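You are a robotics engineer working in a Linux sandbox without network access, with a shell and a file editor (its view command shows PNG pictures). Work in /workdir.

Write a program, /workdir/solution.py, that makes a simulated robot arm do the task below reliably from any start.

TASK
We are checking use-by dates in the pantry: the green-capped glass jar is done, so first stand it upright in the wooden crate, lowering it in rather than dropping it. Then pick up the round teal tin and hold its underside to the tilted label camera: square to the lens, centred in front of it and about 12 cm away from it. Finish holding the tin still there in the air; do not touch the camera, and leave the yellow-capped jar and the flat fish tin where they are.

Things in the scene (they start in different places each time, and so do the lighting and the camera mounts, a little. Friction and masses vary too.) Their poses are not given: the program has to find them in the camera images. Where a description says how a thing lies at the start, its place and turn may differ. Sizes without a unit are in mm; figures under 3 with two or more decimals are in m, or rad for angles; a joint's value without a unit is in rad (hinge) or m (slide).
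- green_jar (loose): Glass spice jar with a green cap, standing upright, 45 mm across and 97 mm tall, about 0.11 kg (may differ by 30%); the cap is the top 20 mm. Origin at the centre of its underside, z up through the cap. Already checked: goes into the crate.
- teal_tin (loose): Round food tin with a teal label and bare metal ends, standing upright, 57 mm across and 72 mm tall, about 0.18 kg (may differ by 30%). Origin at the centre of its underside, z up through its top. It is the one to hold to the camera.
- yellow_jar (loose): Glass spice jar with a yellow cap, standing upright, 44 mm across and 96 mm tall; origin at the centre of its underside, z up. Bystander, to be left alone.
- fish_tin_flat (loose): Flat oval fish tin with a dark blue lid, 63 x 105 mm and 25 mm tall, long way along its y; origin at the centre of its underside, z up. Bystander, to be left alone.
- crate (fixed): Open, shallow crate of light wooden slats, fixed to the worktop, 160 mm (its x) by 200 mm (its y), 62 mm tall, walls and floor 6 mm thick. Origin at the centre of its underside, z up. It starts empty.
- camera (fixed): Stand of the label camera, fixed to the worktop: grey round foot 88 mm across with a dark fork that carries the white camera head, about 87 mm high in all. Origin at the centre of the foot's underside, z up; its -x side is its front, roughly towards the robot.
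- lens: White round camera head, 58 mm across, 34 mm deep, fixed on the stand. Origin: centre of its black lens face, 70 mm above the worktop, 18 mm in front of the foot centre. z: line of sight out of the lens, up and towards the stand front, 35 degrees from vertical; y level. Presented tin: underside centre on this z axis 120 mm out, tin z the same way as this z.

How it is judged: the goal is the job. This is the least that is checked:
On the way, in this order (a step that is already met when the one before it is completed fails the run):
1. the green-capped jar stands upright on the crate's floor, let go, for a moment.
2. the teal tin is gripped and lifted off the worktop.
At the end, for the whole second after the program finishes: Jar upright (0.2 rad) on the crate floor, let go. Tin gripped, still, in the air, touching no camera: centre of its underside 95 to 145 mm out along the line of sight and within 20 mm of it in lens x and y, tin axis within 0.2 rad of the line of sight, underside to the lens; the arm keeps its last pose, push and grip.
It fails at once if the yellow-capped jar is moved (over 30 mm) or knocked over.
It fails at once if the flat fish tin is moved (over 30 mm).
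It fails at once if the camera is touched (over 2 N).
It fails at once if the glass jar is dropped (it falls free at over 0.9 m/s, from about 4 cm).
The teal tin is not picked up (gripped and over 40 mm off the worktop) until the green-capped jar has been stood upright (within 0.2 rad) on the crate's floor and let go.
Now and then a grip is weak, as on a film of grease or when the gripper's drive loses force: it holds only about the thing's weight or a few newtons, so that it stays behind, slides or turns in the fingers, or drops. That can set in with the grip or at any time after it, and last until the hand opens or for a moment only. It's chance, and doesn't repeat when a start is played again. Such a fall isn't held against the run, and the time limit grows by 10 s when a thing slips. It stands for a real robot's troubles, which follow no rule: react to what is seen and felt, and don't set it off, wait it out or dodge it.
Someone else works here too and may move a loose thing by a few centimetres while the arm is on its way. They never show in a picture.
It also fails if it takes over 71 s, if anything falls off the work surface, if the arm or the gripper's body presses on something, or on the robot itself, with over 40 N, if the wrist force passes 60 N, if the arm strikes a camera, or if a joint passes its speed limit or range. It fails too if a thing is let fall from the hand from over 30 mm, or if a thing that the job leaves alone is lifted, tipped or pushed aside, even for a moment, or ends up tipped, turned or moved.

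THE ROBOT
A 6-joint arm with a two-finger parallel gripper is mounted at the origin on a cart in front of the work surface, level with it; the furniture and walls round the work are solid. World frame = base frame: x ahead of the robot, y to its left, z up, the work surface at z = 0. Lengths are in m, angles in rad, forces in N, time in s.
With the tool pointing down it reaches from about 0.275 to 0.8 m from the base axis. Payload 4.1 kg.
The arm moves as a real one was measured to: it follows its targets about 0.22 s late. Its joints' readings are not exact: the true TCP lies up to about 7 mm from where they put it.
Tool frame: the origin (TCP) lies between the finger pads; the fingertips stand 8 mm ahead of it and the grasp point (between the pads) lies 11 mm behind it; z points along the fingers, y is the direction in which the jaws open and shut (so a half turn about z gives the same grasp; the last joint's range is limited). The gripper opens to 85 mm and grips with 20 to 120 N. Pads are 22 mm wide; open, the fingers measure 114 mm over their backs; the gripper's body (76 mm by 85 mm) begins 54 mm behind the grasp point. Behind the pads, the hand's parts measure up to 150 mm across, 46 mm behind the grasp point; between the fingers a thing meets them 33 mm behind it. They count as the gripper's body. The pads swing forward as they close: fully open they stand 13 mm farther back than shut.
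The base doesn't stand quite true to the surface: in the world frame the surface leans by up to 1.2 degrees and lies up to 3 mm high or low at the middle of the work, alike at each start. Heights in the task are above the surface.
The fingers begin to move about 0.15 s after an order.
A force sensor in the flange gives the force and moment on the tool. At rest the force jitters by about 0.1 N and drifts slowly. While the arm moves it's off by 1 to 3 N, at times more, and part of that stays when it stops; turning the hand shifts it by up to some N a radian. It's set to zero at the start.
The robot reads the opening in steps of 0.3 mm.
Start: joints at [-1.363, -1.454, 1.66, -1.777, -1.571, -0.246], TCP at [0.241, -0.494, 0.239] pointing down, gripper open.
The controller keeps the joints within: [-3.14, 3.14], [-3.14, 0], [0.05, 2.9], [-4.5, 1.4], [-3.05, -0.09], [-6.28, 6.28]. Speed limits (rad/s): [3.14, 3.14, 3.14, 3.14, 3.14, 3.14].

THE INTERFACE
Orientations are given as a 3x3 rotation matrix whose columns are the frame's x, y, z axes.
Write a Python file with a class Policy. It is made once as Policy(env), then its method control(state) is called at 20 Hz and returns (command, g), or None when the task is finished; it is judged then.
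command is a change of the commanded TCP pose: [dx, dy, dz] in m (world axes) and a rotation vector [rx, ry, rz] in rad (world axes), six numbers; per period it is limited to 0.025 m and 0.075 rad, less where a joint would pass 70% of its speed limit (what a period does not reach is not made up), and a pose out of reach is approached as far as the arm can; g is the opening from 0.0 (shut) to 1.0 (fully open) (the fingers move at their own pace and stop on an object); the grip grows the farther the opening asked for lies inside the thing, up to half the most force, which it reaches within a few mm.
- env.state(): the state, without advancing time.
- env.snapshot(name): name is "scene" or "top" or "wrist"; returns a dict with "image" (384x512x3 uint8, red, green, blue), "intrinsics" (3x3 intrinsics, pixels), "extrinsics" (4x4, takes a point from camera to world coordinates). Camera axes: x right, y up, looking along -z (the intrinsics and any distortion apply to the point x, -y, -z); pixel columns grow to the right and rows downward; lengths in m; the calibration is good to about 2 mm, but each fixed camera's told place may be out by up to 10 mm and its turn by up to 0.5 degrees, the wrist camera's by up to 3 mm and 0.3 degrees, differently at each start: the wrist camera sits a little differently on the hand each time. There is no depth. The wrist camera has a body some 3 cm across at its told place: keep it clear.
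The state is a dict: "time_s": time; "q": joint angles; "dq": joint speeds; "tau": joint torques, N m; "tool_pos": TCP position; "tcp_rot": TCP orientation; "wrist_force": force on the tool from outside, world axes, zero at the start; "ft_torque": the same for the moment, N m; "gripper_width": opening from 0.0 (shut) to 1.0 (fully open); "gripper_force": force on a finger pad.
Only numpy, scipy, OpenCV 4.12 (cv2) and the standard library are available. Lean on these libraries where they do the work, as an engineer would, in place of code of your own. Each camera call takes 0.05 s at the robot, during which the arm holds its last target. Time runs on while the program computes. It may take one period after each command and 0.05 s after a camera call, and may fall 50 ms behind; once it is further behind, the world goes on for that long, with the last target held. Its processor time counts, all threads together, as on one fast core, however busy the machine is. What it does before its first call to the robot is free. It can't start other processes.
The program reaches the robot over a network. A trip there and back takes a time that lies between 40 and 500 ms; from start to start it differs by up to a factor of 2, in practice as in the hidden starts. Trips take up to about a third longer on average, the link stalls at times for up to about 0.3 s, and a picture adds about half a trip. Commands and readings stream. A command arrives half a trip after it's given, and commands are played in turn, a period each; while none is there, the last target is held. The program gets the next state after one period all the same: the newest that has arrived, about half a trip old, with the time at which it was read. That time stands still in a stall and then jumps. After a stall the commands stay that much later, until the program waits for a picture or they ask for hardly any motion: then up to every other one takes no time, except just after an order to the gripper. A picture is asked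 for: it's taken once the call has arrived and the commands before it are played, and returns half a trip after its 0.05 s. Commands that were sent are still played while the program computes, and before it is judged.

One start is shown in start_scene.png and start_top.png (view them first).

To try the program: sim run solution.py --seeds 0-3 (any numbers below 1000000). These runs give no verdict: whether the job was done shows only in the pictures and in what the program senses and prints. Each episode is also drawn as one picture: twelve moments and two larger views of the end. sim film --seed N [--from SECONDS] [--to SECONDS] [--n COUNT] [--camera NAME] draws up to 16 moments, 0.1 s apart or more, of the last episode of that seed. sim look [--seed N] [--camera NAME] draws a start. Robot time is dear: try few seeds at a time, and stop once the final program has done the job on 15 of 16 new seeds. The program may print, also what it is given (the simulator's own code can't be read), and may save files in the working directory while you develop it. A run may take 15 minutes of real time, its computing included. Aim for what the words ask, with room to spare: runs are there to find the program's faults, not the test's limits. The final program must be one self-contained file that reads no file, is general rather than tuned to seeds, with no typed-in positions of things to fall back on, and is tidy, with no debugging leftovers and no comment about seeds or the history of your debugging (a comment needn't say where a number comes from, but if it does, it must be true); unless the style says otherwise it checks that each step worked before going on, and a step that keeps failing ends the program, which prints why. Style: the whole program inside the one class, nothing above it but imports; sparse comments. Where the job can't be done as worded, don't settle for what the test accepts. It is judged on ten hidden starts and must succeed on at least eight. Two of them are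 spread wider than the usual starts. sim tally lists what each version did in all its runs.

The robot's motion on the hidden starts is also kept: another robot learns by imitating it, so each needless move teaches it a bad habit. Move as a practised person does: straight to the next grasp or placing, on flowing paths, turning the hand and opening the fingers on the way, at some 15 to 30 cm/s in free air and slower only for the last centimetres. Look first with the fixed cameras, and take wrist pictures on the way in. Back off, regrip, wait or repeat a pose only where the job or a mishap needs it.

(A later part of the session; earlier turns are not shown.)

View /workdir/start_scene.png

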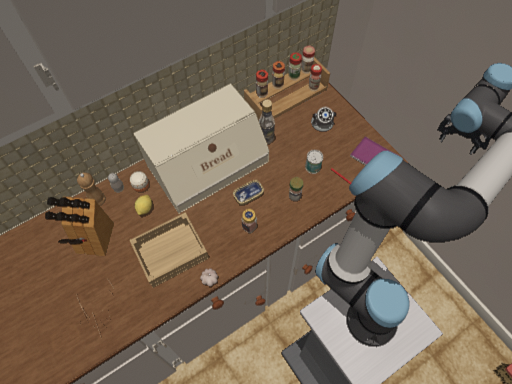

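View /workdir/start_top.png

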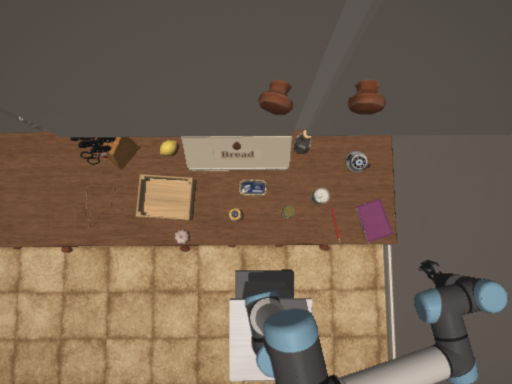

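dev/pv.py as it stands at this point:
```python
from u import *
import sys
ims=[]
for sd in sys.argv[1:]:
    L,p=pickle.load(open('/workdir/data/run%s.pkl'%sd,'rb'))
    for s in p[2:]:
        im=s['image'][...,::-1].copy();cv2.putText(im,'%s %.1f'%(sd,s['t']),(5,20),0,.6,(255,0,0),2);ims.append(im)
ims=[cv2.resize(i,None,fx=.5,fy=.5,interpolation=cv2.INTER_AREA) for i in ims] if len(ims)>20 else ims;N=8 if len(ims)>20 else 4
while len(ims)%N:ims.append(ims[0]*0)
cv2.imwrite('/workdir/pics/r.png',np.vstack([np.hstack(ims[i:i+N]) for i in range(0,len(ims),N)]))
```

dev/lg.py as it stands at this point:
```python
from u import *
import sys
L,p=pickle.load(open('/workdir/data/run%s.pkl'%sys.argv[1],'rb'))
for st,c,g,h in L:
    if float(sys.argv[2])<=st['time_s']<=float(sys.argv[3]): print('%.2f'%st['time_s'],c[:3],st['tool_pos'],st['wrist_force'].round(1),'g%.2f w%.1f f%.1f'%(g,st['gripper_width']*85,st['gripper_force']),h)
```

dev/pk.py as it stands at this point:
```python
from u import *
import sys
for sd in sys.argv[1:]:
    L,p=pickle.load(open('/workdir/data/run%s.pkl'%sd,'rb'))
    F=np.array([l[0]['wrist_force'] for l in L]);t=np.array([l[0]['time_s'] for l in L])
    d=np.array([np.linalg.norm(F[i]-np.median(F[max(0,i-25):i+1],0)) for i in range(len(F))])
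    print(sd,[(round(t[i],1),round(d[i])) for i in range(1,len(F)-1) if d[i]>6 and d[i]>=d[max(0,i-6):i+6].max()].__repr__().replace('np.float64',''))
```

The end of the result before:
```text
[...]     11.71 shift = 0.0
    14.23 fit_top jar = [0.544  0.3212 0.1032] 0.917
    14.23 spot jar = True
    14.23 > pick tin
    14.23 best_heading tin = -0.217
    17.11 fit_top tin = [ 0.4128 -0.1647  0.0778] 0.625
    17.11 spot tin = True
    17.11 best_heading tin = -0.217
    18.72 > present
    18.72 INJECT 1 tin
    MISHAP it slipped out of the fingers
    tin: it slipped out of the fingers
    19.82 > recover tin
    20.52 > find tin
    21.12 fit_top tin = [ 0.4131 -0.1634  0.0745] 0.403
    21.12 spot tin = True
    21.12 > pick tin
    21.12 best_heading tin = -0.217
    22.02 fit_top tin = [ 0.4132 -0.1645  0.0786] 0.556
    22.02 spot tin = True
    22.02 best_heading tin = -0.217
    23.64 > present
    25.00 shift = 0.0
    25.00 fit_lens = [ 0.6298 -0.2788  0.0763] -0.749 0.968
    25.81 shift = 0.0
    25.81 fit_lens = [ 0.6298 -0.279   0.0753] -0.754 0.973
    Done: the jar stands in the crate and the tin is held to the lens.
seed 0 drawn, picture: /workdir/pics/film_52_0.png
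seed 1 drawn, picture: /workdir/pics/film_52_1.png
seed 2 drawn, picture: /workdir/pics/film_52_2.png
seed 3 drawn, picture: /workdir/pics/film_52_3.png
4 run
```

```bash
cd /workdir/dev; python3 pv.py 0; python3 lg.py 0 18.6 20.0;  python3 lg.py 0 22 26 | awk 'NR%3==0'; python3 pk.py 0 1 2 3
```

View /workdir/pics/r.png

```text
18.62 [ 0.5505 -0.1367  0.1893] [ 0.5242 -0.0511  0.1549] [-10.4  -0.5  -6.3] g0.00 w55.8 f63.8 tin
18.68 [ 0.5541 -0.1479  0.1929] [ 0.5282 -0.0632  0.1603] [-8.6 -2.5 -5.1] g0.00 w55.8 f63.8 tin
18.73 [ 0.5571 -0.1573  0.1959] [ 0.5323 -0.0757  0.1655] [-9.2 -2.3 -5.8] g0.00 w55.8 f63.8 tin
18.77 [ 0.5595 -0.1647  0.1983] [ 0.5364 -0.0882  0.1705] [-8.9 -3.2 -4.9] g0.00 w55.8 f63.8 tin
18.82 [ 0.5615 -0.1706  0.2005] [ 0.5406 -0.101   0.1753] [-9.3 -0.8 -6.4] g0.00 w55.8 f63.8 tin
19.03 [ 0.5632 -0.1748  0.2024] [ 0.5547 -0.1464  0.1911] [-8.7 -4.9 -7.7] g0.00 w55.8 f63.8 tin
19.08 [ 0.5643 -0.1772  0.2038] [ 0.5563 -0.1524  0.1933] [-8.9 -4.7 -8.7] g0.00 w55.8 f63.8 tin
19.13 [ 0.5648 -0.1777  0.2045] [ 0.5574 -0.1568  0.1948] [-8.6 -4.8 -8.5] g0.00 w55.8 f63.8 tin
19.18 [ 0.5652 -0.1782  0.2053] [ 0.5586 -0.1606  0.1963] [-9.5 -4.3 -7.9] g0.00 w55.8 f63.8 tin
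19.23 [ 0.5657 -0.1787  0.206 ] [ 0.5598 -0.1645  0.1979] [-9.3 -3.6 -8. ] g0.00 w55.8 f63.8 tin
19.28 [ 0.5662 -0.1793  0.2067] [ 0.561  -0.1681  0.1994] [-9.2 -4.4 -9.1] g0.00 w55.8 f63.8 tin
19.33 [ 0.5664 -0.1795  0.2071] [ 0.5621 -0.171   0.2007] [-8.7 -5.6 -9.7] g0.00 w55.8 f63.9 tin
19.38 [ 0.5664 -0.1795  0.2071] [ 0.563  -0.1733  0.2019] [-8.4 -4.3 -9. ] g0.00 w55.8 f64.0 tin
19.43 [ 0.5664 -0.1795  0.2071] [ 0.5636 -0.1747  0.2028] [-7.8 -4.2 -8.6] g0.00 w56.5 f27.9 tin
19.48 [ 0.5664 -0.1795  0.2071] [ 0.5645 -0.1763  0.204 ] [-8.1 -4.1 -8.5] g0.00 w56.5 f18.7 tin
19.53 [ 0.5664 -0.1795  0.2071] [ 0.565  -0.1773  0.2048] [-7.8 -4.4 -8.6] g0.00 w55.5 f66.2 tin
19.58 [ 0.5664 -0.1795  0.2071] [ 0.5654 -0.178   0.2054] [-7.3 -4.  -8.8] g0.00 w55.5 f66.2 tin
19.63 [ 0.5664 -0.1795  0.2071] [ 0.5657 -0.1785  0.2059] [-7.7 -3.6 -8.5] g0.00 w55.5 f66.2 tin
19.68 [ 0.5664 -0.1779  0.2066] [ 0.5659 -0.1788  0.2062] [-8.2 -4.  -8.6] g0.00 w55.5 f66.2 tin
19.89 [ 0.5665 -0.1748  0.2056] [ 0.5663 -0.1793  0.2067] [-8.1 -4.2 -8.5] g0.00 w55.5 f66.2 tin
19.93 [ 0.5665 -0.1701  0.2042] [ 0.5663 -0.1794  0.2067] [-8.2 -3.9 -9. ] g0.00 w55.5 f66.2 tin
19.99 [ 0.5666 -0.1639  0.2022] [ 0.5663 -0.1794  0.2067] [-7.7 -4.2 -8.6] g0.00 w55.5 f66.2 tin
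22.11 [ 0.5678 -0.0426  0.0761] [ 0.5677 -0.0425  0.0788] [-6.7 -0.7 -2.2] g0.00 w55.5 f66.5 tin
22.26 [ 0.5678 -0.0426  0.0748] [ 0.5677 -0.0425  0.0775] [-6.9 -0.5 -2.2] g0.00 w55.5 f66.5 tin
22.41 [ 0.5678 -0.0426  0.0735] [ 0.5677 -0.0425  0.0762] [-6.5 -0.3 -2.2] g0.00 w55.5 f66.5 tin
22.56 [ 0.5678 -0.0426  0.0722] [ 0.5677 -0.0425  0.0749] [-6.6 -1.  -2.2] g0.00 w55.5 f66.5 tin
22.71 [ 0.5678 -0.0426  0.0709] [ 0.5677 -0.0425  0.0736] [-6.2 -0.6 -2.4] g0.00 w55.5 f66.5 tin
22.86 [ 0.5678 -0.0426  0.0696] [ 0.5677 -0.0425  0.0723] [-6.3 -0.1 -2.3] g0.00 w55.5 f66.5 tin
23.01 [ 0.5678 -0.0426  0.0683] [ 0.5677 -0.0425  0.0711] [-7.2 -0.5 -1.8] g0.00 w55.5 f66.5 tin
23.16 [ 0.5678 -0.0426  0.0671] [ 0.5677 -0.0425  0.0698] [-7.2 -0.6 -2. ] g0.00 w55.5 f66.5 tin
23.31 [ 0.5678 -0.0426  0.0658] [ 0.5677 -0.0425  0.0685] [-7.  -0.1 -2.3] g0.00 w55.5 f66.5 tin
23.45 [ 0.5678 -0.0426  0.0645] [ 0.5677 -0.0425  0.0673] [-7.2 -0.5 -2.1] g0.00 w55.5 f66.5 tin
23.61 [ 0.5678 -0.0426  0.0632] [ 0.5677 -0.0425  0.0659] [-6.7 -0.9 -2.5] g0.00 w55.5 f66.5 tin
23.76 [ 0.5678 -0.0426  0.0619] [ 0.5677 -0.0425  0.0646] [-6.7 -0.8 -2.1] g0.00 w55.5 f66.5 tin
23.91 [ 0.5678 -0.0426  0.0606] [ 0.5677 -0.0425  0.0634] [-6.5 -0.9 -2.3] g0.00 w55.5 f66.5 tin
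24.06 [ 0.5678 -0.0426  0.0594] [ 0.5677 -0.0425  0.0621] [-6.8 -0.7 -3. ] g0.00 w55.5 f66.5 tin
24.06 [ 0.5678 -0.0426  0.0585] [ 0.5677 -0.0425  0.0621] [-6.8 -0.7 -3. ] g0.00 w55.5 f66.5 tin
24.36 [ 0.5678 -0.0426  0.0579] [ 0.5677 -0.0425  0.06  ] [-6.7 -0.8 -2.3] g0.00 w55.5 f66.5 tin
24.51 [ 0.5678 -0.0426  0.0572] [ 0.5677 -0.0425  0.0595] [-6.9 -1.2 -1.8] g0.00 w55.5 f66.5 tin
24.66 [ 0.5678 -0.0426  0.0559] [ 0.5677 -0.0425  0.0588] [-6.9 -0.  -2. ] g0.00 w55.5 f66.5 tin
24.81 [ 0.5678 -0.0426  0.0549] [ 0.5677 -0.0425  0.0581] [-7.6 -0.3 -2.1] g0.00 w55.5 f66.5 tin
24.96 [ 0.5678 -0.0426  0.0541] [ 0.5677 -0.0425  0.0574] [-7.5 -0.4 -2.3] g0.00 w55.5 f66.5 tin
25.11 [ 0.5678 -0.0426  0.0534] [ 0.5677 -0.0425  0.0564] [-6.9 -0.6 -2.9] g0.00 w55.5 f66.5 tin
25.26 [ 0.5678 -0.0426  0.0524] [ 0.5677 -0.0425  0.0554] [-6.9 -0.8 -2.5] g0.00 w55.5 f66.5 tin
25.41 [ 0.5678 -0.0426  0.0514] [ 0.5677 -0.0425  0.0545] [-7.9  0.2  0.9] g0.00 w55.5 f66.6 tin
25.56 [ 0.5678 -0.0426  0.0544] [ 0.568  -0.0426  0.0542] [-10.5   0.8   9.4] g1.00 w55.5 f67.4 None
25.71 [ 0.5678 -0.0426  0.0544] [ 0.5683 -0.0427  0.054 ] [-13.7   1.5  19.6] g1.00 w55.5 f68.4 None
25.86 [ 0.5678 -0.0426  0.0544] [ 0.5685 -0.0427  0.0539] [-12.6   1.8  19.1] g1.00 w55.5 f68.9 None
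0 [((9.0), 19), ((12.5), 20), ((17.3), 15), ((19.3), 6), ((21.1), 7), ((25.8), 29), ((27.2), 12), ((29.6), 6)]
1 [((13.7), 14), ((18.4), 14), ((23.2), 13)]
2 [((9.3), 17), ((13.5), 35), ((17.6), 31), ((18.9), 10)]
3 [((13.9), 18), ((18.7), 20), ((23.6), 19)]
```

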